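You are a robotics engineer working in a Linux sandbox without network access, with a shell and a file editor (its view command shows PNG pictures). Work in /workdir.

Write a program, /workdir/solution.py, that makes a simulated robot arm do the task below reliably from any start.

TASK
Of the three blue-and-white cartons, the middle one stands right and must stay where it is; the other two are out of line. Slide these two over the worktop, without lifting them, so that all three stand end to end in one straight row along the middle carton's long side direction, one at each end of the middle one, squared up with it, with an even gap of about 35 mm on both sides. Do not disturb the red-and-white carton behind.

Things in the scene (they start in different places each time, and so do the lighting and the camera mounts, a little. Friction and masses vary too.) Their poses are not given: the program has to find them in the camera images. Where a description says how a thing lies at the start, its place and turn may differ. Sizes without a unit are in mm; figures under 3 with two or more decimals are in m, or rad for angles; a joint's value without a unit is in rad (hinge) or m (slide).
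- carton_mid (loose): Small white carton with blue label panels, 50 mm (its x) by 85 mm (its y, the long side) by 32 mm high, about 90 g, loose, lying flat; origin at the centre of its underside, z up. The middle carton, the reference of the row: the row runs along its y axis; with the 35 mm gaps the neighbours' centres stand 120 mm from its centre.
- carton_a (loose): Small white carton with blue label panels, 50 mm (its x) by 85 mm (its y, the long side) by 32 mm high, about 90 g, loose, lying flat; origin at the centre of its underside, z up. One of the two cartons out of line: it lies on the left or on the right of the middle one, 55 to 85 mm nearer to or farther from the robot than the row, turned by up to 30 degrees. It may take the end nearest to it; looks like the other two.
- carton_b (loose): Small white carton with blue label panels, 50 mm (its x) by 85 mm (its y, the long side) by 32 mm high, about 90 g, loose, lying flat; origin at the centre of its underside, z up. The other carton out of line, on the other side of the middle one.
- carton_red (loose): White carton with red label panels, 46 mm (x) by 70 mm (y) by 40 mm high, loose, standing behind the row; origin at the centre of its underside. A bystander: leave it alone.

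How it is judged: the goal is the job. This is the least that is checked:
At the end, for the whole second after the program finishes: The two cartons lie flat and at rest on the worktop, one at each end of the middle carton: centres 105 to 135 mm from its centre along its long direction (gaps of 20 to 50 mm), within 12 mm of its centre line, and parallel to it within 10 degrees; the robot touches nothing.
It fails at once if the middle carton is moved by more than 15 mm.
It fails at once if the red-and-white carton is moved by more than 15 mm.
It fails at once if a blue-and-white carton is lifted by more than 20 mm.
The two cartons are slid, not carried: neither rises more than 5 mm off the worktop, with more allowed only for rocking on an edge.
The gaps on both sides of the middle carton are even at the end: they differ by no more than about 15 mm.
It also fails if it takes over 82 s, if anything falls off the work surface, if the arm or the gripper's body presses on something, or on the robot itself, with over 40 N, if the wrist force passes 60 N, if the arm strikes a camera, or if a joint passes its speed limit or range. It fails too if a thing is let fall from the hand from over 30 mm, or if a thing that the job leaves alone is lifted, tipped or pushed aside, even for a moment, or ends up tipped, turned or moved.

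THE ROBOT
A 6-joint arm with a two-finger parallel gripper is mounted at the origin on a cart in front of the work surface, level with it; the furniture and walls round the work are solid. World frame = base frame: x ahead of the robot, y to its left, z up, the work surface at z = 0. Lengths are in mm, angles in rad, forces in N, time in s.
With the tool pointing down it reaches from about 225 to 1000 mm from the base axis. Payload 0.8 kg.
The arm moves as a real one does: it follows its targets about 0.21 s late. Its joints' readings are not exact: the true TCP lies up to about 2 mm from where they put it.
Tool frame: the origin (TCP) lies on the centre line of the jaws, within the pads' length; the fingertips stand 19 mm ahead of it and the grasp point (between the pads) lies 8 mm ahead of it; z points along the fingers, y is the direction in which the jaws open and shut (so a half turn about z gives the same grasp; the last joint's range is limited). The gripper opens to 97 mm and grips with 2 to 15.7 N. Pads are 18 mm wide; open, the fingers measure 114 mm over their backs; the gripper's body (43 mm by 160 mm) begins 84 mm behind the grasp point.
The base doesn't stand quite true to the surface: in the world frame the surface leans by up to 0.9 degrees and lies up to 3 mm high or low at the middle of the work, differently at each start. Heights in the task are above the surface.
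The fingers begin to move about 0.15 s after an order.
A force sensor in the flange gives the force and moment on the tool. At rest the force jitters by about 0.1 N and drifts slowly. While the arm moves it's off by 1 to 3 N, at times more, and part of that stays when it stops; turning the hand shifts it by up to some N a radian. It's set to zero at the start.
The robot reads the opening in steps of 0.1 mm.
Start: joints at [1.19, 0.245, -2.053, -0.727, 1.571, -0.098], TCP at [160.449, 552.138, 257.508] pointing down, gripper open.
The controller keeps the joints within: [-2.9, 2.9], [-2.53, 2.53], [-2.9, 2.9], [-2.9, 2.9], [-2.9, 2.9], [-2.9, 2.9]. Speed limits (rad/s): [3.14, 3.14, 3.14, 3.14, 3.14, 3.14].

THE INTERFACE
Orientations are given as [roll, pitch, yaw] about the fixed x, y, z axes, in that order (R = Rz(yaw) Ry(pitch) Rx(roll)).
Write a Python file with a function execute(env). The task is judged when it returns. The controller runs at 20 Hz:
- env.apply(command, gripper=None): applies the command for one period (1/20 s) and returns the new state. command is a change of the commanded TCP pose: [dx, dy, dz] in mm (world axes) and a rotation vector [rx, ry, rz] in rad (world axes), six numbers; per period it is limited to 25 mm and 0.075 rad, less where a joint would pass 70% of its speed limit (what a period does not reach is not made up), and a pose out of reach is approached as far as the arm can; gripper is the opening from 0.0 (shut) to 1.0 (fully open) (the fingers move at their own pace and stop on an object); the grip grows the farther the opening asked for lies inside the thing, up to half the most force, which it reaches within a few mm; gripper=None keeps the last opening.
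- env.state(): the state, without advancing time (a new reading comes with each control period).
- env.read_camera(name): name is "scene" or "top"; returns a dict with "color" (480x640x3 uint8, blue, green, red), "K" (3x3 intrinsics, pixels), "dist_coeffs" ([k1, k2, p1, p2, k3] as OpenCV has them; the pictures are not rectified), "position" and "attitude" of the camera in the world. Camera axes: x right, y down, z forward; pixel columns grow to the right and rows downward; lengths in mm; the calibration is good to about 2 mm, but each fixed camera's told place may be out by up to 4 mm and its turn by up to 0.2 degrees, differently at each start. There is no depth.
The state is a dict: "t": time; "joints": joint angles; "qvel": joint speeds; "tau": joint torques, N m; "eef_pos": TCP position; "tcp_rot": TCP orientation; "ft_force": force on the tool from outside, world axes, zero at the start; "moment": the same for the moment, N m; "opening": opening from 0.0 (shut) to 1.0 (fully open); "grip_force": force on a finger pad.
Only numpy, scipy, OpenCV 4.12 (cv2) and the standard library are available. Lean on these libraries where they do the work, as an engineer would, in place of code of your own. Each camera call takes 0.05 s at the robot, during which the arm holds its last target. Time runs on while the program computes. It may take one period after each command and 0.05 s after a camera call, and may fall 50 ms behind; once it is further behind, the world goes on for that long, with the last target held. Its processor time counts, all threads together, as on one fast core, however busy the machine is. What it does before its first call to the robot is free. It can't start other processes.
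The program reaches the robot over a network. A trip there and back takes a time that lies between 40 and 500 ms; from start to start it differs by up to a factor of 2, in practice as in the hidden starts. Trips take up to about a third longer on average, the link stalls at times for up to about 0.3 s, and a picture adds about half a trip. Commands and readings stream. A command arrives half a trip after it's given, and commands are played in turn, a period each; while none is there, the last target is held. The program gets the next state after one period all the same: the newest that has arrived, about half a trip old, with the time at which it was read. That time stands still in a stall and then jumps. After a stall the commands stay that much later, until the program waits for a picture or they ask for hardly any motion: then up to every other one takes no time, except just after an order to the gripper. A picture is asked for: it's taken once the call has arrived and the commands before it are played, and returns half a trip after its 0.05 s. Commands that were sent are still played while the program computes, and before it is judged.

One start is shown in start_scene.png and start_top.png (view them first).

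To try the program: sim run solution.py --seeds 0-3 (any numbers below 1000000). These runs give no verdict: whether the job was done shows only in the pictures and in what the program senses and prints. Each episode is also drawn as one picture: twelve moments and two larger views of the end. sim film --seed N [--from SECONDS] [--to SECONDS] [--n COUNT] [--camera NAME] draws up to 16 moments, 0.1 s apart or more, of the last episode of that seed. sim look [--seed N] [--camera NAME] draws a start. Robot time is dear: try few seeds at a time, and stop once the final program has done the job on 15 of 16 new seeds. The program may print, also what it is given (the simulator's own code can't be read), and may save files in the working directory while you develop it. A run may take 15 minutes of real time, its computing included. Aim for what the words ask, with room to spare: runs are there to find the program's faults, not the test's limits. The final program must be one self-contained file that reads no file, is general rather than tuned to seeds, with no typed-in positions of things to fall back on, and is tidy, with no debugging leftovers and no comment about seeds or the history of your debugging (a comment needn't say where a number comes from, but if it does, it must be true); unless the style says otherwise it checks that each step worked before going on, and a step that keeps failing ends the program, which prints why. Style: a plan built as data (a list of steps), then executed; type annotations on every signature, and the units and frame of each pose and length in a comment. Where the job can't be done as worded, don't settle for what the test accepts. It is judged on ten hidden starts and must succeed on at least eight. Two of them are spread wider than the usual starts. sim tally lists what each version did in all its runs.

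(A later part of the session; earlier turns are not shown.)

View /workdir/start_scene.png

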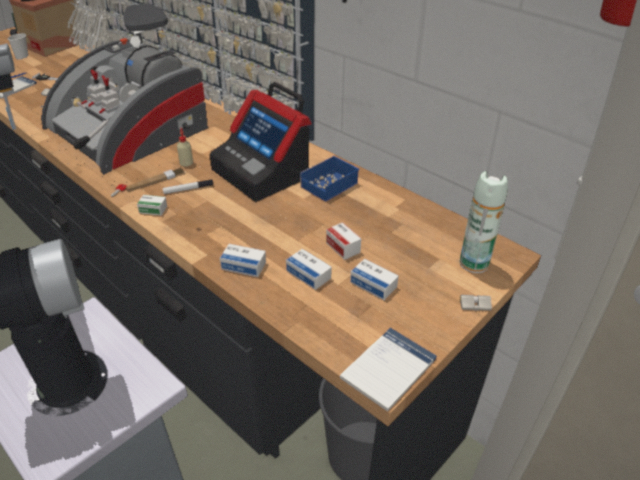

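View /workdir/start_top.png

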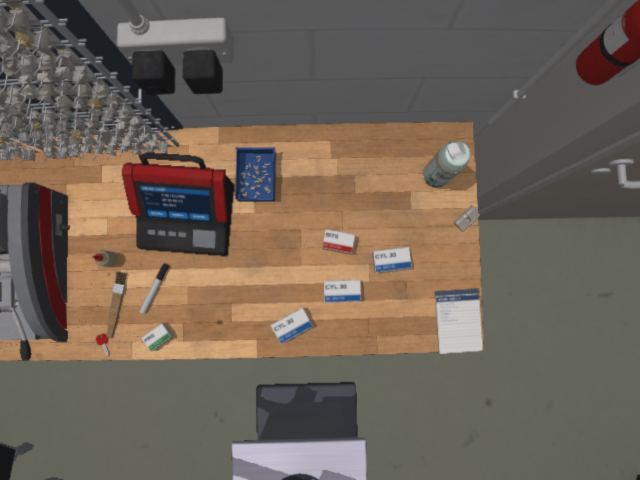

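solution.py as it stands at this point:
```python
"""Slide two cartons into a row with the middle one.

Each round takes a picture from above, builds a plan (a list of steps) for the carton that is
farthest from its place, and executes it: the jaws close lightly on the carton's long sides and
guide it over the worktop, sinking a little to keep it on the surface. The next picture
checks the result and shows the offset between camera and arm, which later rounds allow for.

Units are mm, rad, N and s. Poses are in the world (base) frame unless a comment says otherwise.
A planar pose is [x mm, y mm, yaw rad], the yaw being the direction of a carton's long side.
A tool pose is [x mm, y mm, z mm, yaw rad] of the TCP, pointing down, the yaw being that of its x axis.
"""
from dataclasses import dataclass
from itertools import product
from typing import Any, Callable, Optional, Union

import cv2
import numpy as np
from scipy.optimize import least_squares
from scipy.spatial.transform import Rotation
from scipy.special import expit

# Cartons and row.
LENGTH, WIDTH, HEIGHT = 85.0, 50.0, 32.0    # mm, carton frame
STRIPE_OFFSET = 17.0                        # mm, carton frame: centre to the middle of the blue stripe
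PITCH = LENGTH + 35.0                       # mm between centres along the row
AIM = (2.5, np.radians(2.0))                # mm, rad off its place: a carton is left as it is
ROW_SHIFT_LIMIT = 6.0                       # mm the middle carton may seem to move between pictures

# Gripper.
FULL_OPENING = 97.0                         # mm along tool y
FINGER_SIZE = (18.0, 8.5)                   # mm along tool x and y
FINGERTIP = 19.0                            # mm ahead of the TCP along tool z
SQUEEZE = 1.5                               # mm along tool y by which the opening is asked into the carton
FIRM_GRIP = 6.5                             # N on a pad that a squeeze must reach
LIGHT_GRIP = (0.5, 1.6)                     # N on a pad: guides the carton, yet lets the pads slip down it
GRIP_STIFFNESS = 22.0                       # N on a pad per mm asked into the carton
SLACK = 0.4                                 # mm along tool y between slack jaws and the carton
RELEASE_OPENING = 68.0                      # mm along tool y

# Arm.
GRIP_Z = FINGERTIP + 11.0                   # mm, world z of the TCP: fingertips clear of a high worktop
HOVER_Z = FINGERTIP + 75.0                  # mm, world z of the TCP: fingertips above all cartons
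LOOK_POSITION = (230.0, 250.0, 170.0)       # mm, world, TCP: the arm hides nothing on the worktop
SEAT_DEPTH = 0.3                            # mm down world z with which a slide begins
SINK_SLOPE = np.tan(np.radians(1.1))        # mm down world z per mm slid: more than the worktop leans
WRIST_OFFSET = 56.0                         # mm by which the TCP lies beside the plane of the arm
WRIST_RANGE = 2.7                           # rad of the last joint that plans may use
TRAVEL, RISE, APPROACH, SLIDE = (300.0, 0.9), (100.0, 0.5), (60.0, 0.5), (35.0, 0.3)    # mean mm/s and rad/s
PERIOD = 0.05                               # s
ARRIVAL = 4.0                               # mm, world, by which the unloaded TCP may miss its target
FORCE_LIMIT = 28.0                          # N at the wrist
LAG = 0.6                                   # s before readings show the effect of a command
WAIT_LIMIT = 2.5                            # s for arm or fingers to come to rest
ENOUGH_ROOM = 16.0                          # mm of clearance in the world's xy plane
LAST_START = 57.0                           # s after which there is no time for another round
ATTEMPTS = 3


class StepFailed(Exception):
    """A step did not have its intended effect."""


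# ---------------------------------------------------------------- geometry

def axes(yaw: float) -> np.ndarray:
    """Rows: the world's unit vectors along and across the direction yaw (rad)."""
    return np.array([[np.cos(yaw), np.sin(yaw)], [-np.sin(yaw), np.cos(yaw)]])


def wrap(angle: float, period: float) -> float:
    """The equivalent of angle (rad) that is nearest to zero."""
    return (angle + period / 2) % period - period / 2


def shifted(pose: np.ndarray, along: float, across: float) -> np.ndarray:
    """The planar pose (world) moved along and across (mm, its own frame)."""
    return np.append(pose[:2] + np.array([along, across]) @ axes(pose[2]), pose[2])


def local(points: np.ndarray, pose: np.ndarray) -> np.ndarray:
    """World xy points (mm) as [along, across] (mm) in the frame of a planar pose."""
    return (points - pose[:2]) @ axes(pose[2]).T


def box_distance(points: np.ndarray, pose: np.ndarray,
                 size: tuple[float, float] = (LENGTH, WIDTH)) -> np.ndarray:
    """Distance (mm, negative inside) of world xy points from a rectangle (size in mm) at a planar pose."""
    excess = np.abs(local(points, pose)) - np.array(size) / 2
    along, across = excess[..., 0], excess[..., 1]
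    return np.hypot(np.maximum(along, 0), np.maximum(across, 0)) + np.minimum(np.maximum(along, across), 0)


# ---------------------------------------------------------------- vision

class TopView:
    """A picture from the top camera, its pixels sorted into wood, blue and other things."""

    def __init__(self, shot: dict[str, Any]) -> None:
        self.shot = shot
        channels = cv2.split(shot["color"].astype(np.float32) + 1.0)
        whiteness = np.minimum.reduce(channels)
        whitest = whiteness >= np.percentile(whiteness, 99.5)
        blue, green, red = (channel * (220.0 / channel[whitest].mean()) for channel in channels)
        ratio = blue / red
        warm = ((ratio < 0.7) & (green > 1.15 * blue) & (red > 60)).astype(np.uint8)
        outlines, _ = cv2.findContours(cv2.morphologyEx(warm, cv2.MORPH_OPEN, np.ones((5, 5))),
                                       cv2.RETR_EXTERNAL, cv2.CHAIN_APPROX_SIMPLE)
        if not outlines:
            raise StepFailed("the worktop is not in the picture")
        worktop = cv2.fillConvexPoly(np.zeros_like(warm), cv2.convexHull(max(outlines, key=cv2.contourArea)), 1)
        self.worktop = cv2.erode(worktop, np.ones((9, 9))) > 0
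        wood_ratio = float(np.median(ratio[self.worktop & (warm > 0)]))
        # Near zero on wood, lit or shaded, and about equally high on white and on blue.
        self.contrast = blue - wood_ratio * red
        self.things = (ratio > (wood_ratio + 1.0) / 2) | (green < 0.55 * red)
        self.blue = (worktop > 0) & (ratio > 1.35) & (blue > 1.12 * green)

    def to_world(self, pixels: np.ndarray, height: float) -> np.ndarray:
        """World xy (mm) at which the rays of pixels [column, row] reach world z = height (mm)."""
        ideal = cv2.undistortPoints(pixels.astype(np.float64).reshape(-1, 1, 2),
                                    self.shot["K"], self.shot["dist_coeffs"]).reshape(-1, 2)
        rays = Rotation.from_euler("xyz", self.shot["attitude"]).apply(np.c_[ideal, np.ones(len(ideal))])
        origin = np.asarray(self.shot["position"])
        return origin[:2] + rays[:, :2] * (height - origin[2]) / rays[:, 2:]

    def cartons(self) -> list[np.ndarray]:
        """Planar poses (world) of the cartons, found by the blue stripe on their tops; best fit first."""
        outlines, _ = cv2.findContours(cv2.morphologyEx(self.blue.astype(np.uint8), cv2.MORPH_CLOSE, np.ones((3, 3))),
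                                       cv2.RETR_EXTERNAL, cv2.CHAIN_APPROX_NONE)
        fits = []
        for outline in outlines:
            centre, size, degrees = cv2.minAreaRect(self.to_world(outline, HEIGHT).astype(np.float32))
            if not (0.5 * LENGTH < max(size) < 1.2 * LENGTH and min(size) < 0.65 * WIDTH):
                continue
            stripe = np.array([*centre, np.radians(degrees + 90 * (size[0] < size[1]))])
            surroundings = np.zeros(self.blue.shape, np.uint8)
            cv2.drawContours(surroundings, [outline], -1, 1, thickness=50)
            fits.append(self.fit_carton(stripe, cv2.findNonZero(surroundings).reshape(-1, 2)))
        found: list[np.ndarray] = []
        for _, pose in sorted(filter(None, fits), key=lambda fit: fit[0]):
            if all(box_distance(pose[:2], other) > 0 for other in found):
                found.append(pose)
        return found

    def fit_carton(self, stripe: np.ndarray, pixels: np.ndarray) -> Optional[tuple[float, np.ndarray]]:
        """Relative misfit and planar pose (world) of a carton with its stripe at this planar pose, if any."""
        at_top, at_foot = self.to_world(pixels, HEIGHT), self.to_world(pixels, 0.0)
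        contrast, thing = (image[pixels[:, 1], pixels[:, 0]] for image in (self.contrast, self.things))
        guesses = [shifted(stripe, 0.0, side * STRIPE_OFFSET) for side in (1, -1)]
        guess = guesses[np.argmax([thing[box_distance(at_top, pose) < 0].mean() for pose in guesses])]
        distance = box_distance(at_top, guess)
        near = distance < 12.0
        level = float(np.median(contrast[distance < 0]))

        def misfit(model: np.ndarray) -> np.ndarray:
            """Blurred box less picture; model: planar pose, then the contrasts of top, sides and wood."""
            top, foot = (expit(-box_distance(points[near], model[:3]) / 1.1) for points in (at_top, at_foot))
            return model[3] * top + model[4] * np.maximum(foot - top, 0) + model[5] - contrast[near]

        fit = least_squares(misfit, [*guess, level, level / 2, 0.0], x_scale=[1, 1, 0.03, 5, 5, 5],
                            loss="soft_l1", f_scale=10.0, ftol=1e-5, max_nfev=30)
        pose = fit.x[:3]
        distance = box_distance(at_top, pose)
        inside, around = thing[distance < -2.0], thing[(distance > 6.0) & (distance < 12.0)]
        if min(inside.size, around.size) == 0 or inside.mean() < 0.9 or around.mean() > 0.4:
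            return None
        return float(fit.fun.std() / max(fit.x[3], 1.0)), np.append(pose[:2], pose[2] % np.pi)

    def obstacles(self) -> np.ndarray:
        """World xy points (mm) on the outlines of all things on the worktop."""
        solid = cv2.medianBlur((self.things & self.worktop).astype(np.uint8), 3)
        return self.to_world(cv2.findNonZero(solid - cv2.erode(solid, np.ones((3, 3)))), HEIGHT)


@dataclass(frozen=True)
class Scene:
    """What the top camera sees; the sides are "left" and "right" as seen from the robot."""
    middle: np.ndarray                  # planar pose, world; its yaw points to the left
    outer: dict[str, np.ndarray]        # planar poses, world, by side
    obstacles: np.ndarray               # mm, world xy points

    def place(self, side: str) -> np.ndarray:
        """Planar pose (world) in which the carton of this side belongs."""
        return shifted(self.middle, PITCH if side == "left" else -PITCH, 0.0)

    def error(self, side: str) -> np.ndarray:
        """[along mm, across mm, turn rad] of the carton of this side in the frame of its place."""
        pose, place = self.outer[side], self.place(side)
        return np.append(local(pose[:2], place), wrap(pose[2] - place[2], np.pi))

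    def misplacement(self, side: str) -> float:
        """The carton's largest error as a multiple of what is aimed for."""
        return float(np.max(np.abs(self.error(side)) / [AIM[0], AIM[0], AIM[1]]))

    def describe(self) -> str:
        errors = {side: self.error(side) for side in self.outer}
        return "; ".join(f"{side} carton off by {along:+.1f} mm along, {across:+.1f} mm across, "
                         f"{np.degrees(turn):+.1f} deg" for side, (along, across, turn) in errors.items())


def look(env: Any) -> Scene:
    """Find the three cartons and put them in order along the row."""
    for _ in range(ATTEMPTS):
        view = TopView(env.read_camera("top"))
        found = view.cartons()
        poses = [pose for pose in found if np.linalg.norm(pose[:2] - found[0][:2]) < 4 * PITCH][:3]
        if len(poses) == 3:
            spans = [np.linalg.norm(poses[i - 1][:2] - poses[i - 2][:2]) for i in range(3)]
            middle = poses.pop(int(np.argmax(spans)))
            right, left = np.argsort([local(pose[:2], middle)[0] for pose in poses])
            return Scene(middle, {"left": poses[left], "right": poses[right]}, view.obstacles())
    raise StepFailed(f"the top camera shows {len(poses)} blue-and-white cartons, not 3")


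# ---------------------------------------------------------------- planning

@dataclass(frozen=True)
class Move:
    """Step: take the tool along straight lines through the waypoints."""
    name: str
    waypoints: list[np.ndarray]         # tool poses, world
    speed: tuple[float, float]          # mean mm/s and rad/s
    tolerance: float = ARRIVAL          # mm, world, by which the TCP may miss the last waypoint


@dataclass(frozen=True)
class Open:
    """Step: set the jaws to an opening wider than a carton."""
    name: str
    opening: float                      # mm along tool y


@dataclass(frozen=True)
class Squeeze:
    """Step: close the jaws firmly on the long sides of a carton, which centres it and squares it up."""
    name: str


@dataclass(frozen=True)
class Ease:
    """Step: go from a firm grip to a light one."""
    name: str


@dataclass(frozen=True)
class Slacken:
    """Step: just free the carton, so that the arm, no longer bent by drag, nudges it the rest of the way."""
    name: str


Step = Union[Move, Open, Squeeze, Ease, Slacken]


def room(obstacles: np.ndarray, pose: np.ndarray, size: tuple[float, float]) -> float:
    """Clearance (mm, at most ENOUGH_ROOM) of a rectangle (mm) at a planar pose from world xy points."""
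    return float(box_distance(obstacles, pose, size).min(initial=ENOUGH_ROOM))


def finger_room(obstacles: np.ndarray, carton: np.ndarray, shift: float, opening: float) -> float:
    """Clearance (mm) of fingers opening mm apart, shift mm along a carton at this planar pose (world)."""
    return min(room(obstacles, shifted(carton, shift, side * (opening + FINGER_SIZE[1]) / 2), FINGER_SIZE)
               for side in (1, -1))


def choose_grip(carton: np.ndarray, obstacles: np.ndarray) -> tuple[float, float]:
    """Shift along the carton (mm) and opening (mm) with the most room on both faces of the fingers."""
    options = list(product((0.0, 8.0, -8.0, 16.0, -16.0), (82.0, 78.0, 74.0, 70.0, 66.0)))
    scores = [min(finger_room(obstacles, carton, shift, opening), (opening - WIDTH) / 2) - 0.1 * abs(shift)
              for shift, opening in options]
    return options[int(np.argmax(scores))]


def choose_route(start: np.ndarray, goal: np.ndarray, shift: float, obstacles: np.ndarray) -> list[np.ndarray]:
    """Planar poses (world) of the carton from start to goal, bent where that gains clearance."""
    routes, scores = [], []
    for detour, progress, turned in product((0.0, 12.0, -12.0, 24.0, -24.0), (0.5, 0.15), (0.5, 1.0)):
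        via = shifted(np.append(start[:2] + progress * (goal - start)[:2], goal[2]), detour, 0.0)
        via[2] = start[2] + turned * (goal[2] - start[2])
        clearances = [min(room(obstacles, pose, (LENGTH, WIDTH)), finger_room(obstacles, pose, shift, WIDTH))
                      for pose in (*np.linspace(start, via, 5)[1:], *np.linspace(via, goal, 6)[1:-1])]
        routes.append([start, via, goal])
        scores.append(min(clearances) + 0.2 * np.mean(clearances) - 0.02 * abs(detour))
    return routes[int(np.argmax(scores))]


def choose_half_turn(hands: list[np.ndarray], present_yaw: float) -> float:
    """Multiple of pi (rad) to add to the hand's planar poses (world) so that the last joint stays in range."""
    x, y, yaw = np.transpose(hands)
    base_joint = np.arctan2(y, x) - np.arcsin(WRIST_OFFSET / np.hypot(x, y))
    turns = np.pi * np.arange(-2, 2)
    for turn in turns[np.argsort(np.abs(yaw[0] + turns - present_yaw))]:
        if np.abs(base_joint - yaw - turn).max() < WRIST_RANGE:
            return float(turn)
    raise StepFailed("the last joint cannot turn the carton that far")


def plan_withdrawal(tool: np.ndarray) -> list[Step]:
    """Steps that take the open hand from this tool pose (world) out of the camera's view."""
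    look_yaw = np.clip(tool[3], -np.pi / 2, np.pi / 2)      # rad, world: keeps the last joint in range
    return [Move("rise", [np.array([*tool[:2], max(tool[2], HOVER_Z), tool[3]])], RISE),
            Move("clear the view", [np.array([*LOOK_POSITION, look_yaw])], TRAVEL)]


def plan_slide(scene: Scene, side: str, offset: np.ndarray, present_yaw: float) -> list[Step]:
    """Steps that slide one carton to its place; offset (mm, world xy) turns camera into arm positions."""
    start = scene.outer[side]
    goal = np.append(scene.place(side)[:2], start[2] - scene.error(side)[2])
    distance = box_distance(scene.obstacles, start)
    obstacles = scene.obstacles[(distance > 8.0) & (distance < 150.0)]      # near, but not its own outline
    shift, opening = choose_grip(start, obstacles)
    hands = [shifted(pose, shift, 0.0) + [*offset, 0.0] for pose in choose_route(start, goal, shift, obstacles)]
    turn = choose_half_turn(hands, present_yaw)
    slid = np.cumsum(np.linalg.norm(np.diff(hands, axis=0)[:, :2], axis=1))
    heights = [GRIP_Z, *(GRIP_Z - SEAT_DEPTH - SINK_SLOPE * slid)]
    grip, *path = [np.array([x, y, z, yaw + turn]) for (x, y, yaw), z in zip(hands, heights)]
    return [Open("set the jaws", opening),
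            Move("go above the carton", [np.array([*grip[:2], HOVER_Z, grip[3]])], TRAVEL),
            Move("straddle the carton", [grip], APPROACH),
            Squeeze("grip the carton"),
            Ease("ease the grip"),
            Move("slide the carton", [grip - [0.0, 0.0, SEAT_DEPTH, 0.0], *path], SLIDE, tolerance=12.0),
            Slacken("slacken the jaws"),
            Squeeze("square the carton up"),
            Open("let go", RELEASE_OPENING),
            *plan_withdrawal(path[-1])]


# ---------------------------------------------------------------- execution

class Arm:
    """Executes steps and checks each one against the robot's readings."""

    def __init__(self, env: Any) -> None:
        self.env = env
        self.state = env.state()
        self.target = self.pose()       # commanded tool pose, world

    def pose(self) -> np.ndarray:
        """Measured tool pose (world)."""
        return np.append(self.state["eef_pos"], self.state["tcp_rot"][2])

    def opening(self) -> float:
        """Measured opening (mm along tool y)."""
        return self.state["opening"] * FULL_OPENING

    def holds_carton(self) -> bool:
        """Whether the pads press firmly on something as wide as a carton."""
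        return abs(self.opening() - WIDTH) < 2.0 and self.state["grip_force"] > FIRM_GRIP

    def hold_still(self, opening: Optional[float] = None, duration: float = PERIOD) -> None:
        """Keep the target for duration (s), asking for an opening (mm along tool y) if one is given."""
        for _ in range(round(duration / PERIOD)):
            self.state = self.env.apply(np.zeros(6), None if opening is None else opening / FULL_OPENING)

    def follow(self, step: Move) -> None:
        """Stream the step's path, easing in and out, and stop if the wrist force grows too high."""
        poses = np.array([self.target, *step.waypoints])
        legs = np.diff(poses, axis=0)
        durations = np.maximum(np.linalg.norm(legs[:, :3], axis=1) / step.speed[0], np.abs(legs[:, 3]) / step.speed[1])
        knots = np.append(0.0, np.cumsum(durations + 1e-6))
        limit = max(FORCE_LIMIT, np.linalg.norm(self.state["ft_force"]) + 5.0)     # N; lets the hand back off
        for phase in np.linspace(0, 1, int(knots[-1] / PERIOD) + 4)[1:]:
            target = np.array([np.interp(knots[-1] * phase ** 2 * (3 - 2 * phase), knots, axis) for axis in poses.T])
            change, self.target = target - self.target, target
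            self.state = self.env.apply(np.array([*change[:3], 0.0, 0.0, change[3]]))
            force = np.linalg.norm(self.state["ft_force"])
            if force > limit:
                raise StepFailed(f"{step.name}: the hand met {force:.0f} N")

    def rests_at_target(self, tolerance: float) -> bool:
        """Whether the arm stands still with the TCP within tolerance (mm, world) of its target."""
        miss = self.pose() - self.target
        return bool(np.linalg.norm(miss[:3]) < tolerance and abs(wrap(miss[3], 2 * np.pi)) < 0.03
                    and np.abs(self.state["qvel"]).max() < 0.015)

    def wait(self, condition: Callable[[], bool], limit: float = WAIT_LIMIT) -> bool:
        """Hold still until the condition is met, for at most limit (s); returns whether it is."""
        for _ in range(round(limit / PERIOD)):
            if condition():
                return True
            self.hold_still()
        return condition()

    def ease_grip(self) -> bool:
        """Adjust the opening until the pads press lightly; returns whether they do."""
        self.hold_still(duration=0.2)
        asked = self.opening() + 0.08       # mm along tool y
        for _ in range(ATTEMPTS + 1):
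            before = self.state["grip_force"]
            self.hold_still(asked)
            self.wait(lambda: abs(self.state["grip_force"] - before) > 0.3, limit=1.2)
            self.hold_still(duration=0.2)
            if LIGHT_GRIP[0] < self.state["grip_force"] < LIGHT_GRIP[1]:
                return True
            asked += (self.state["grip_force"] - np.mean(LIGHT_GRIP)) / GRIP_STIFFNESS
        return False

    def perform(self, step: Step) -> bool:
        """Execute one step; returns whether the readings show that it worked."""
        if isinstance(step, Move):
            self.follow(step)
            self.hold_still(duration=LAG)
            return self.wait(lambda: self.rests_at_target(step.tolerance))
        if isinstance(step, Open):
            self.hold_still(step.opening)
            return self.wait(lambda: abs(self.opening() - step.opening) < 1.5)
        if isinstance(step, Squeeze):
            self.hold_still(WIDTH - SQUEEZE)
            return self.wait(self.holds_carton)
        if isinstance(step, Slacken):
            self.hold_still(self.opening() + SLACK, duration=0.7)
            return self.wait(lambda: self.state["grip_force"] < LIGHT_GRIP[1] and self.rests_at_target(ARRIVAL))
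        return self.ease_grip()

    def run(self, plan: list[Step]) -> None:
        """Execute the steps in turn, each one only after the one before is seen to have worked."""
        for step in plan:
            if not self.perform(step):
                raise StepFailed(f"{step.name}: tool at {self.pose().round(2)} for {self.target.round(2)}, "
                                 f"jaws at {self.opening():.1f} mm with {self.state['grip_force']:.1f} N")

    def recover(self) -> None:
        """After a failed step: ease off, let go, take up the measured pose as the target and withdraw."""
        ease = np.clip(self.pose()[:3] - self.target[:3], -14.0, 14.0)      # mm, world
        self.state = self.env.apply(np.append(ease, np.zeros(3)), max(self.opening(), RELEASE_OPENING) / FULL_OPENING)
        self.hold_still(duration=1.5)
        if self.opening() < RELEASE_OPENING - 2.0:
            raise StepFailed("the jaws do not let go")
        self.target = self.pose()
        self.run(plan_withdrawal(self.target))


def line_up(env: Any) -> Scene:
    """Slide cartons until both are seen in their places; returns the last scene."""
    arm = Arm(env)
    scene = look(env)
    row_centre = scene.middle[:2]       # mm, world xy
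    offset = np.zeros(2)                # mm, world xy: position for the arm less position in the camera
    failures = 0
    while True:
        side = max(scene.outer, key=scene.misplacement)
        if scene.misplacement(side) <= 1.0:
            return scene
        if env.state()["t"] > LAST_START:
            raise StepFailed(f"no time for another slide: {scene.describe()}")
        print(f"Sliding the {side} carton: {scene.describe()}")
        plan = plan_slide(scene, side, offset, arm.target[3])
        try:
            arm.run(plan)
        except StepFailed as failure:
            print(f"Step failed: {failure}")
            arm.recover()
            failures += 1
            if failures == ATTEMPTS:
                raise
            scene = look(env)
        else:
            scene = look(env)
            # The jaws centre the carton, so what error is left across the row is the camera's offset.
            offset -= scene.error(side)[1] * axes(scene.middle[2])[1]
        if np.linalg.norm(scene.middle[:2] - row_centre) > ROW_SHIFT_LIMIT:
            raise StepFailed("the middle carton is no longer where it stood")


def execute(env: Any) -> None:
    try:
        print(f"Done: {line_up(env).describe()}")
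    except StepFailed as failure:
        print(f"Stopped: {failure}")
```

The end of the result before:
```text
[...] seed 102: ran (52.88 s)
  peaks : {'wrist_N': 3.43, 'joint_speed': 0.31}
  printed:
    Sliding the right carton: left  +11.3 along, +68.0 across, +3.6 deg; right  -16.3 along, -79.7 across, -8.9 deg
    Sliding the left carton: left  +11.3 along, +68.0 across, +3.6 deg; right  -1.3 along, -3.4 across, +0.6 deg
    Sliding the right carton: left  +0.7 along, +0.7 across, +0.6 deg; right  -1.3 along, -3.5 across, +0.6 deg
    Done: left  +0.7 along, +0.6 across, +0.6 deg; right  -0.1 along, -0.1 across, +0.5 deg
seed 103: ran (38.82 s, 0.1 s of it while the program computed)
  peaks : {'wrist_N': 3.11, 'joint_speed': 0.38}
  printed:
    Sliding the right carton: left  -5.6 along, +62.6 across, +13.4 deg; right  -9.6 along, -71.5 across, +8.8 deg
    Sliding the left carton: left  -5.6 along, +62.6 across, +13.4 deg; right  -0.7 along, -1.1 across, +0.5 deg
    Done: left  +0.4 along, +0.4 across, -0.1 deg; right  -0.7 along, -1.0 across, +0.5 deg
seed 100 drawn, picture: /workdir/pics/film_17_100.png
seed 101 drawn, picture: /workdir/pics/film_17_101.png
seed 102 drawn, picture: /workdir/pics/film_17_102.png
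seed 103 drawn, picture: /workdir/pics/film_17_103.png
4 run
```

```bash
cd /workdir; sim run solution.py --seeds 104-109 | tee f2.txt | sed 's/carton off by//g; s/ mm//g; s/(forces.*limit)//'
```

View /workdir/pics/film_17_100.png

```text
seed 104: ran (50.78 s, 0.06 s of it while the program computed)
  peaks : {'wrist_N': 3.56, 'joint_speed': 0.33}
  printed:
    Sliding the left carton: left  +24.0 along, +75.4 across, +2.1 deg; right  +4.2 along, -71.0 across, -5.1 deg
    Sliding the right carton: left  +0.8 along, +5.2 across, +0.5 deg; right  +4.2 along, -71.0 across, -5.1 deg
    Sliding the left carton: left  +0.8 along, +5.2 across, +0.5 deg; right  +0.7 along, -0.6 across, +0.5 deg
    Done: left  +1.3 along, +0.5 across, +0.5 deg; right  +0.7 along, -0.6 across, +0.4 deg
seed 105: ran (36.33 s, 0.11 s of it while the program computed)
  peaks : {'wrist_N': 5.56, 'joint_speed': 0.39}
  printed:
    Sliding the left carton: left  -0.1 along, +75.6 across, +13.4 deg; right  -15.3 along, -70.1 across, +2.2 deg
    Sliding the right carton: left  +0.6 along, -2.4 across, +0.2 deg; right  -15.3 along, -70.1 across, +2.2 deg
    Done: left  +0.6 along, -2.3 across, +0.2 deg; right  -1.0 along, +1.2 across, +1.0 deg
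seed 106: ran (36.11 s, 0.12 s of it while the program computed)
  peaks : {'wrist_N': 5.41, 'joint_speed': 0.33}
  printed:
    Sliding the right carton: left  -4.0 along, +61.2 across, -24.4 deg; right  -22.4 along, -63.2 across, -17.5 deg
    Sliding the left carton: left  -4.4 along, +61.2 across, -24.9 deg; right  -0.9 along, +2.2 across, +0.3 deg
    Done: left  -0.3 along, +0.5 across, +0.2 deg; right  -0.9 along, +2.1 across, +0.4 deg
seed 107: ran (34.23 s, 0.06 s of it while the program computed)
  peaks : {'wrist_N': 2.82, 'joint_speed': 0.47}
  printed:
    Sliding the left carton: left  -7.1 along, +72.6 across, +28.0 deg; right  +3.5 along, -59.4 across, -15.8 deg
    Sliding the right carton: left  +0.7 along, -1.6 across, +0.9 deg; right  +3.5 along, -59.3 across, -15.8 deg
    Done: left  +0.7 along, -1.6 across, +0.9 deg; right  +1.2 along, -0.2 across, +0.4 deg
seed 108: ran (38.52 s, 0.12 s of it while the program computed)
  peaks : {'wrist_N': 4.55, 'joint_speed': 0.39}
  printed:
    Sliding the left carton: left  -6.3 along, +78.8 across, +3.1 deg; right  -3.6 along, -66.0 across, +22.5 deg
    Sliding the right carton: left  +0.4 along, -0.6 across, +0.7 deg; right  -3.6 along, -66.0 across, +22.5 deg
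    Done: left  +0.4 along, -0.6 across, +0.7 deg; right  -1.1 along, -0.8 across, +0.7 deg
seed 109: ran (34.96 s, 0.12 s of it while the program computed)
  peaks : {'wrist_N': 4.5, 'joint_speed': 0.36}
  printed:
    Sliding the left carton: left  -1.7 along, +70.3 across, +1.2 deg; right  +9.1 along, -68.9 across, +0.3 deg
    Sliding the right carton: left  +0.6 along, +1.5 across, +0.8 deg; right  +9.1 along, -68.9 across, +0.3 deg
    Done: left  +0.6 along, +1.6 across, +0.8 deg; right  +0.2 along, -0.9 across, +0.5 deg
seed 104 drawn, picture: /workdir/pics/film_23_104.png
seed 105 drawn, picture: /workdir/pics/film_23_105.png
seed 106 drawn, picture: /workdir/pics/film_23_106.png
seed 107 drawn, picture: /workdir/pics/film_23_107.png
seed 108 drawn, picture: /workdir/pics/film_23_108.png
seed 109 drawn, picture: /workdir/pics/film_23_109.png
6 run
```

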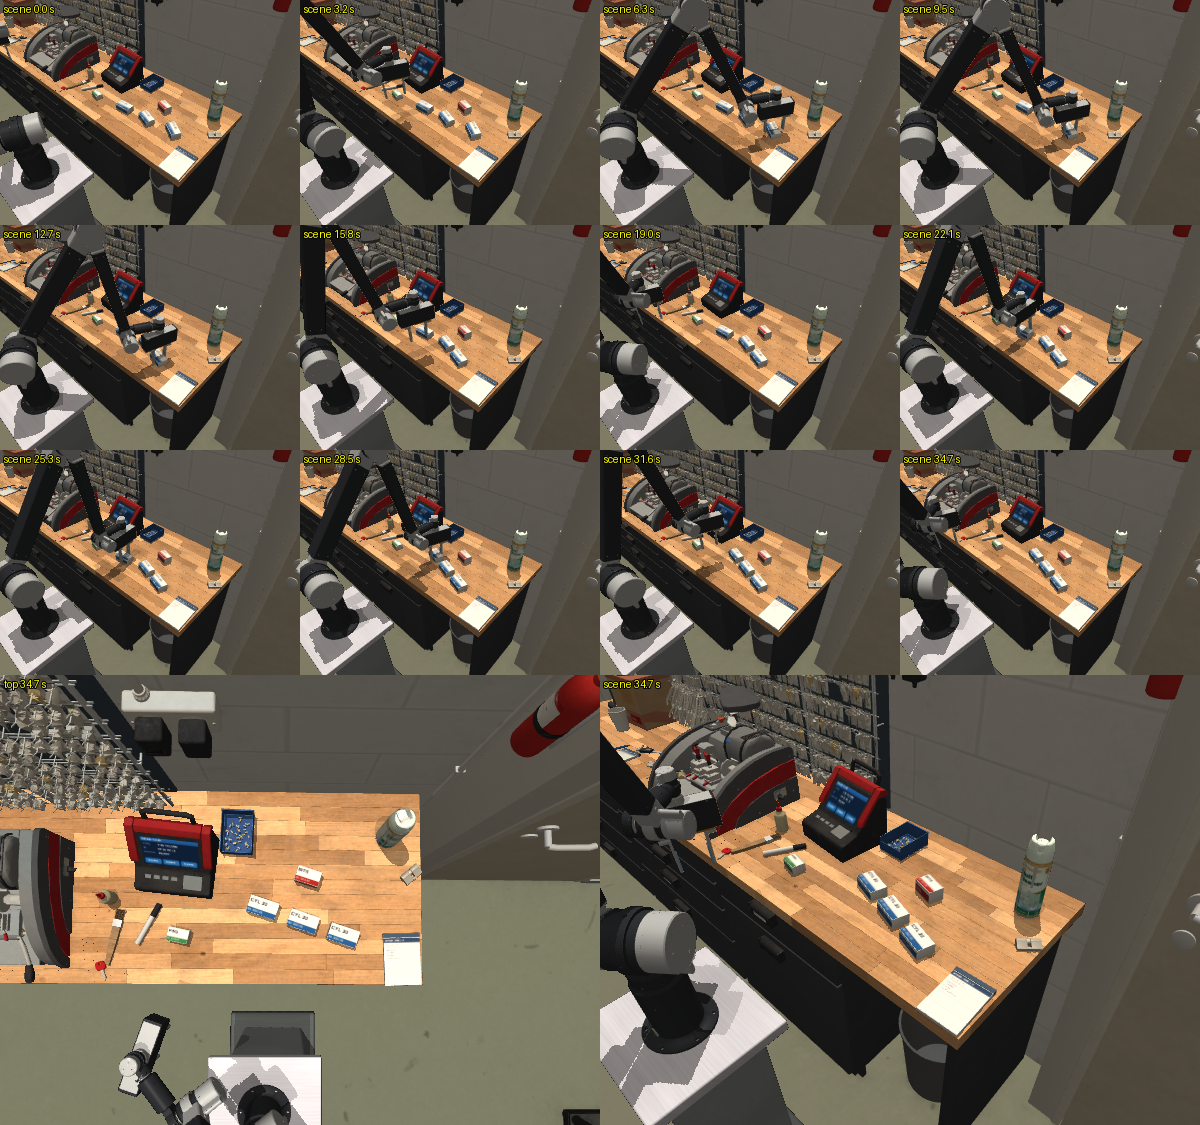

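```bash
cd /workdir; sim run solution.py --seeds 110-115 | tee f3.txt | sed 's/carton off by//g; s/ mm//g; s/(forces.*limit)//'
cat > df.py <<'E'
import subprocess,cv2,numpy as np
T=[]
for s in range(100,116):
    p=subprocess.run(f'sim film --seed {s} --n 2 --camera top',shell=True,capture_output=True,text=True).stdout.split()[-1]
    im=cv2.imread(p); h=im.shape[0]; w=h*4//3
    a,b=im[:,:w],im[:,w:2*w]
    c=lambda x:cv2.resize(x[int(h*.22):int(h*.78),int(w*.12):int(w*.82)],(450,270),interpolation=cv2.INTER_CUBIC)
    T.append(np.hstack([c(b),c(cv2.convertScaleAbs(cv2.absdiff(a,b),alpha=4))]))
print(im.shape)
cv2.imwrite('m.png',np.vstack([np.hstack(T[i:i+2]) for i in range(0,16,2)]))
E
python3 df.py; sim tally
```

View /workdir/m.png

```text
seed 110: ran (48.78 s, 0.05 s of it while the program computed)
  peaks : {'wrist_N': 6.33, 'joint_speed': 0.36}
  printed:
    Sliding the left carton: left  +29.4 along, +79.6 across, +11.7 deg; right  -9.2 along, -57.5 across, -13.3 deg
    Sliding the right carton: left  -0.1 along, +6.9 across, +0.9 deg; right  -9.2 along, -57.6 across, -13.3 deg
    Sliding the left carton: left  -0.1 along, +6.9 across, +0.9 deg; right  -0.2 along, -0.8 across, +0.3 deg
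    Done: left  -0.1 along, +0.9 across, +0.4 deg; right  -0.2 along, -0.8 across, +0.3 deg
seed 111: ran (33.82 s, 0.1 s of it while the program computed)
  peaks : {'wrist_N': 2.88, 'joint_speed': 0.42}
  printed:
    Sliding the left carton: left  -4.7 along, +65.9 across, +12.2 deg; right  -18.1 along, -61.5 across, +26.8 deg
    Sliding the right carton: left  -0.8 along, -0.3 across, +0.5 deg; right  -18.1 along, -61.5 across, +26.8 deg
    Done: left  -0.8 along, -0.3 across, +0.6 deg; right  -1.9 along, -0.1 across, +0.4 deg
seed 112: ran (34.04 s, 0.06 s of it while the program computed)
  peaks : {'wrist_N': 5.58, 'joint_speed': 0.34}
  printed:
    Sliding the left carton: left  +11.8 along, +83.2 across, +18.4 deg; right  +0.5 along, -62.7 across, -13.6 deg
    Sliding the right carton: left  +1.3 along, +1.7 across, +0.7 deg; right  +0.5 along, -62.7 across, -13.6 deg
    Done: left  +1.3 along, +1.7 across, +0.7 deg; right  +0.3 along, -1.1 across, +0.5 deg
seed 113: ran (47.27 s)
  peaks : {'wrist_N': 6.0, 'joint_speed': 0.36}
  printed:
    Sliding the left carton: left  +34.8 along, +73.0 across, +6.4 deg; right  -0.2 along, -55.7 across, -18.9 deg
    Sliding the right carton: left  +2.2 along, -4.3 across, +0.2 deg; right  -0.2 along, -55.7 across, -18.9 deg
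    Sliding the left carton: left  +2.2 along, -4.3 across, +0.2 deg; right  +0.7 along, -0.4 across, +0.5 deg
    Done: left  +0.3 along, +1.9 across, +0.2 deg; right  +0.7 along, -0.4 across, +0.5 deg
seed 114: ran (23.67 s, 0.06 s of it while the program computed)
  peaks : {'wrist_N': 16.42, 'joint_speed': 0.39}
  printed:
    Sliding the right carton: left  +18.5 along, +69.6 across, -27.8 deg; right  -21.8 along, -77.5 across, +0.7 deg
    Step failed: slide the carton: tool at [ 506.21 -353.49   36.21    1.5 ] for [ 496.16 -350.09   28.16    1.5 ], jaws at 79.9 with 7.7 N
    Stopped: the top camera shows 2 blue-and-white cartons, not 3
seed 115: ran (39.26 s, 0.1 s of it while the program computed)
  peaks : {'wrist_N': 3.5, 'joint_speed': 0.35}
  printed:
    Sliding the left carton: left  -5.2 along, +85.4 across, -5.1 deg; right  -9.7 along, -61.1 across, -18.0 deg
    Sliding the right carton: left  +0.3 along, +1.6 across, +0.2 deg; right  -9.7 along, -61.1 across, -18.0 deg
    Done: left  +0.3 along, +1.6 across, +0.1 deg; right  +0.4 along, +0.2 across, +0.8 deg
seed 110 drawn, picture: /workdir/pics/film_29_110.png
seed 111 drawn, picture: /workdir/pics/film_29_111.png
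seed 112 drawn, picture: /workdir/pics/film_29_112.png
seed 113 drawn, picture: /workdir/pics/film_29_113.png
seed 114 drawn, picture: /workdir/pics/film_29_114.png
seed 115 drawn, picture: /workdir/pics/film_29_115.png
6 run
(450, 1200, 3)
version 1, probe.py: 4 runs, on seeds 0-3; peak wrist force 0 N, highest fall 0 mm, largest shift of a thing to be left alone 0 mm
version 2, dev.py: 1 runs, on seeds 0; peak wrist force 17 N, highest fall 0 mm, largest shift of a thing to be left alone 0 mm
version 3, exp.py: 1 runs, on seeds 1; peak wrist force 18 N, highest fall 0 mm, largest shift of a thing to be left alone 0 mm
version 4, dev.py: 2 runs, on seeds 1-2; peak wrist force 18 N, highest fall 0 mm, largest shift of a thing to be left alone 0 mm
version 5, dev.py: 3 runs, on seeds 1,3,5; peak wrist force 7 N, highest fall 1 mm, largest shift of a thing to be left alone 0 mm
version 6, exp.py: 1 runs, on seeds 9; peak wrist force 15 N, highest fall 0 mm, largest shift of a thing to be left alone 0 mm
version 7, dev.py: 1 runs, on seeds 9; peak wrist force 15 N, highest fall 0 mm, largest shift of a thing to be left alone 0 mm
version 8, solution.py as it stands: 16 runs, on seeds 100-115; peak wrist force 16 N, highest fall 1 mm, largest shift of a thing to be left alone 0 mm
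```

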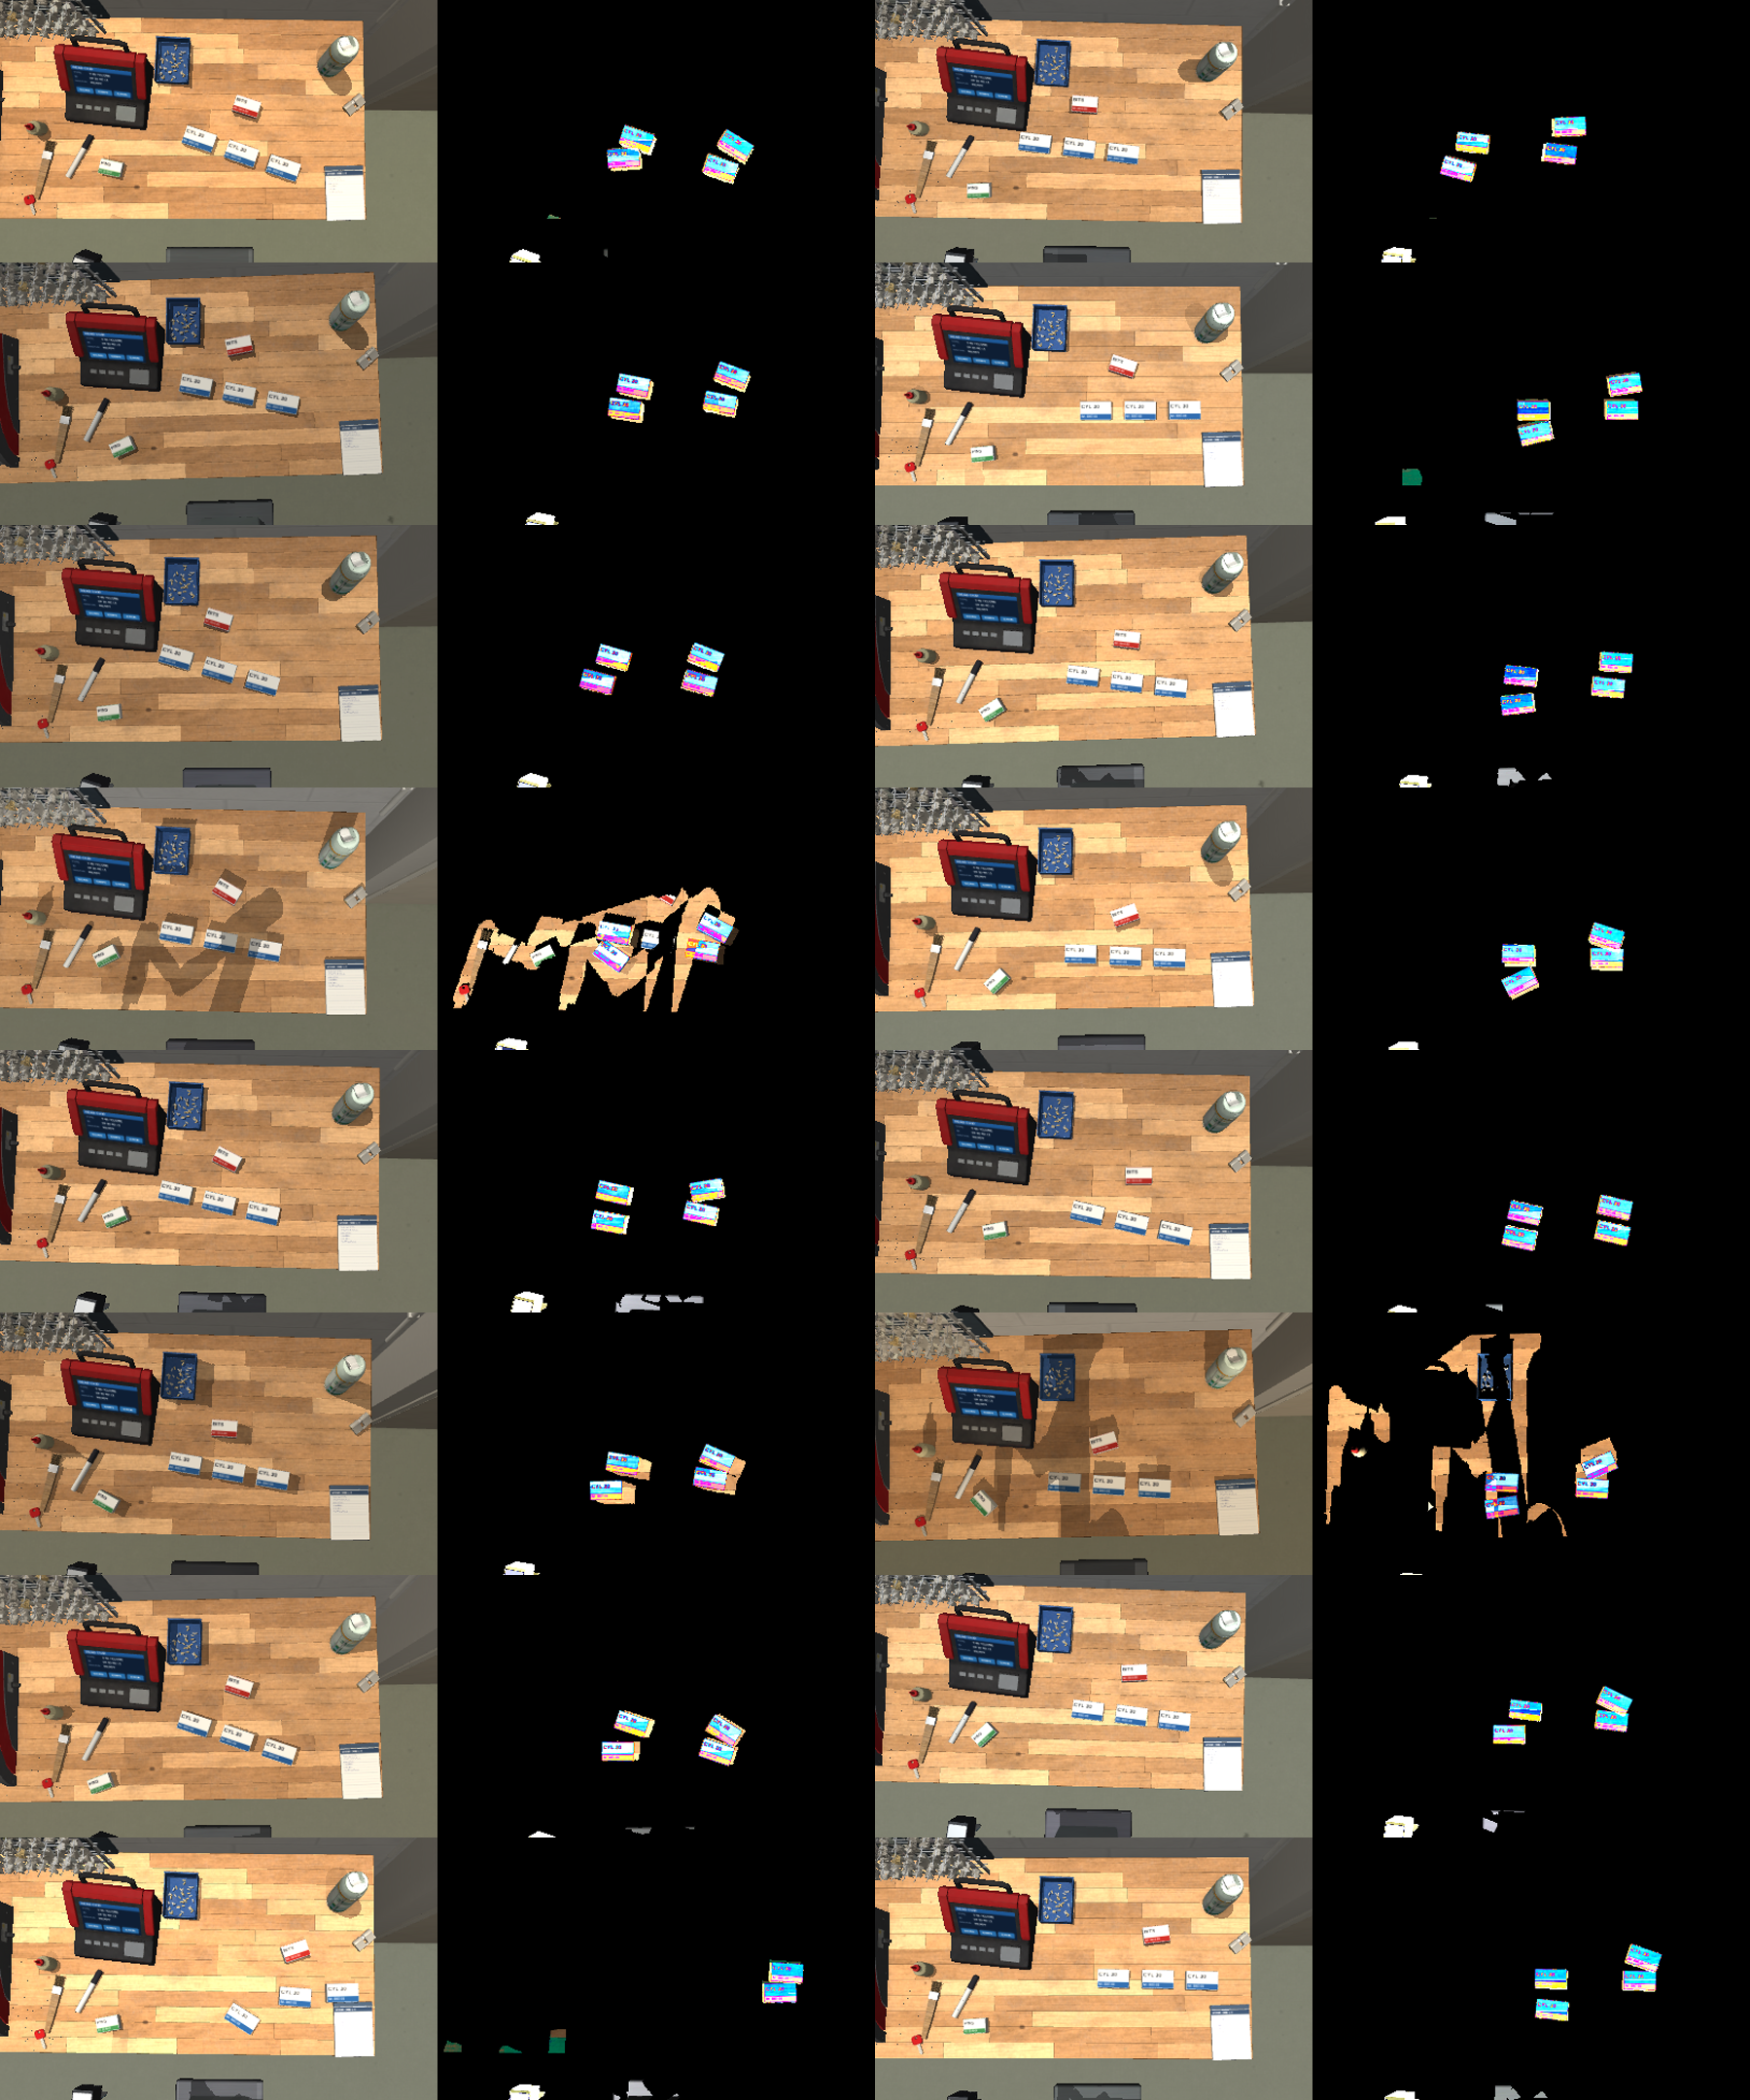

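```bash
cd /workdir; cat > f114.py <<'E'
import subprocess,cv2,numpy as np,pickle,glob,solution as S
T=[]
for a,b in ((10,11.5),(12,12.5),(13.5,23.5)):
    p=subprocess.run(f'sim film --seed 114 --n 2 --from {a} --to {b} --camera scene',shell=True,capture_output=True,text=True).stdout.split()[-1]
    im=cv2.imread(p)
    T+=[cv2.resize(im[200:380,o+270:o+470],None,fx=3,fy=3,interpolation=cv2.INTER_CUBIC) for o in (0,600)]
cv2.imwrite('z.png',np.vstack([np.hstack(T[:3]),np.hstack(T[3:])]))
shots=[pickle.load(open(f,'rb'))['top'] for f in sorted(glob.glob('data/p_*'))]
shots+=[dict(shots[0],color=cv2.imread(f'pics/look_{i}.png')) for i in range(1,31)]
class E:
    def __init__(s,x): s.x=x
    def read_camera(s,n): return s.x
S.ENOUGH_ROOM=60; r=[]
for sh in shots:
    sc=S.look(E(sh))
    r.append(round(min(S.finger_room(sc.obstacles[S.box_distance(sc.obstacles,p)>8],sc.place(k),0,68) for k,p in sc.outer.items())))
print(sorted(r))
E
python3 f114.py; sim tally | tail -1
```

View /workdir/z.png

```text
[28, 29, 30, 38, 45, 48, 53, 53, 55, 56, 59, 60, 60, 60, 60, 60, 60, 60, 60, 60, 60, 60, 60, 60, 60, 60, 60, 60, 60, 60, 60, 60, 60, 60]
version 8, solution.py as it stands: 16 runs, on seeds 100-115; peak wrist force 16 N, highest fall 1 mm, largest shift of a thing to be left alone 0 mm
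```

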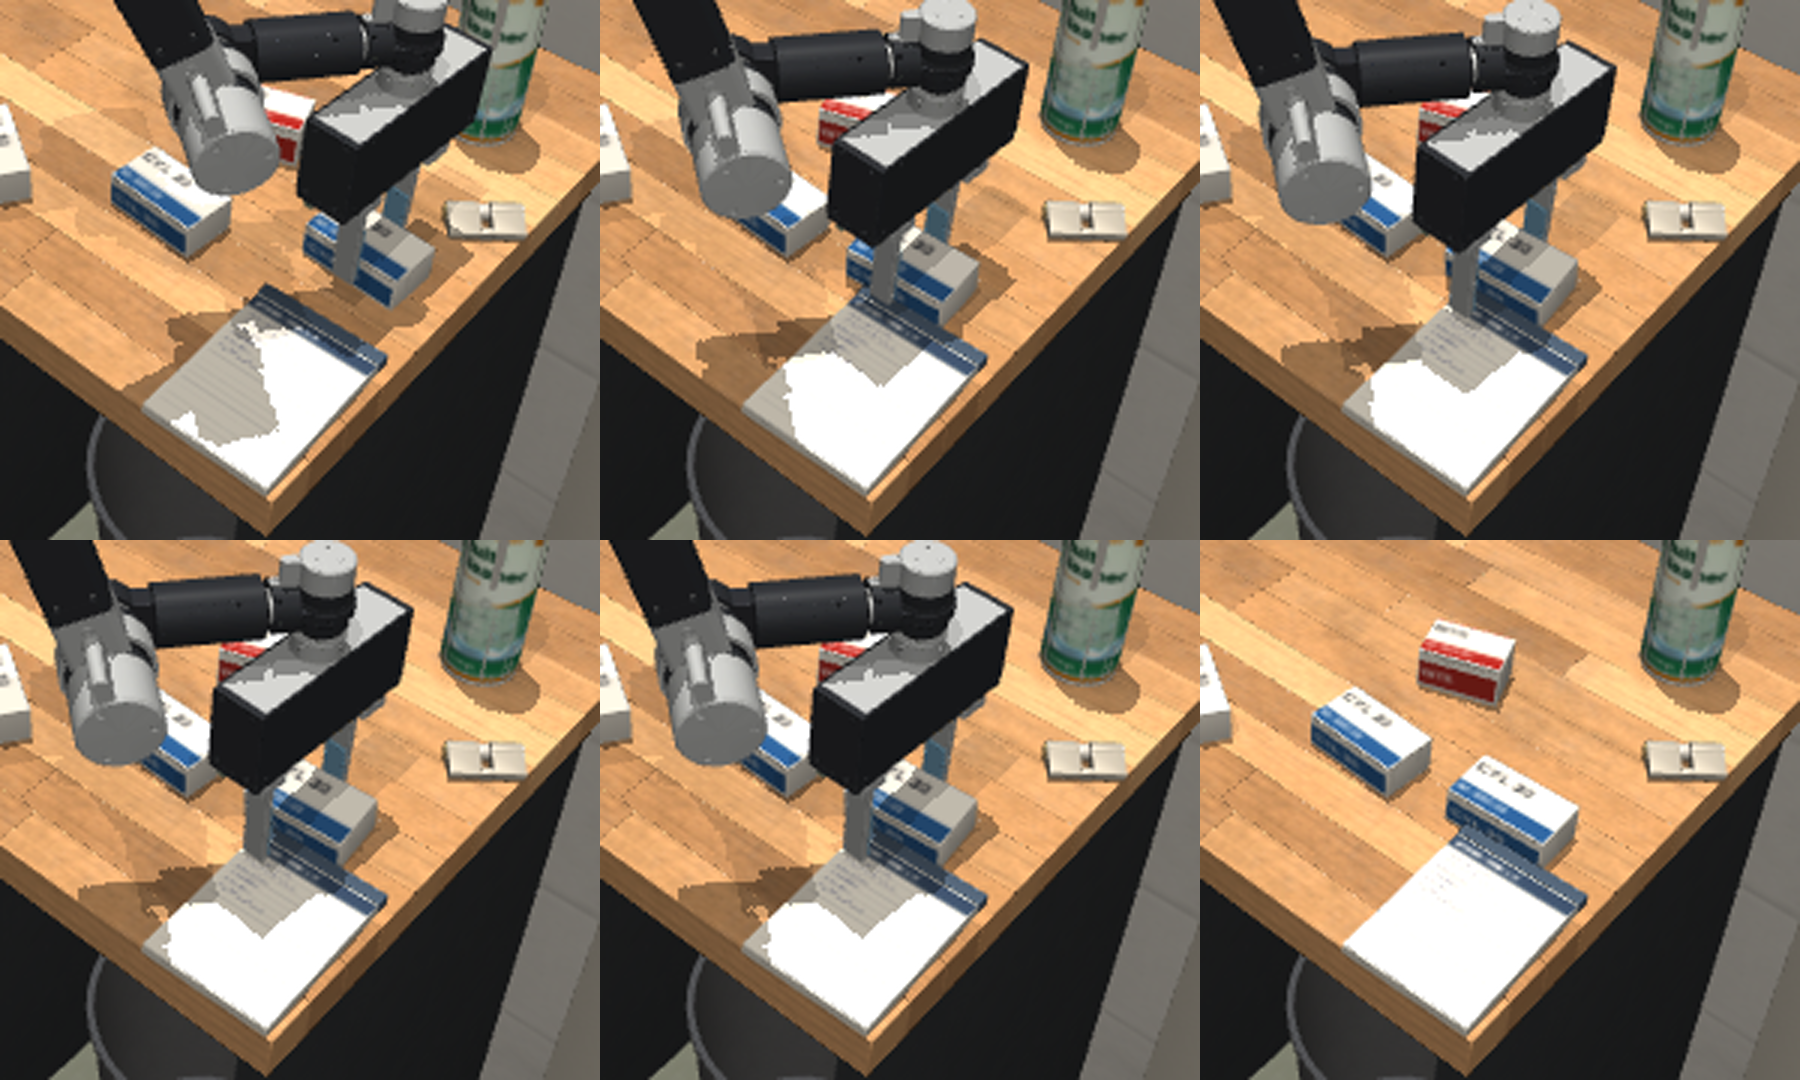

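```bash
cd /workdir; rm -rf probe.py v.py tv.py st.py lg.py can.py df.py f114.py exp.py dev.py wrap.txt f?.txt m.png z.png data __pycache__; ls; sim tally | tail -1
```

```text
pics
solution.py
start_scene.png
start_top.png
version 8, solution.py as it stands: 16 runs, on seeds 100-115; peak wrist force 16 N, highest fall 1 mm, largest shift of a thing to be left alone 0 mm
```

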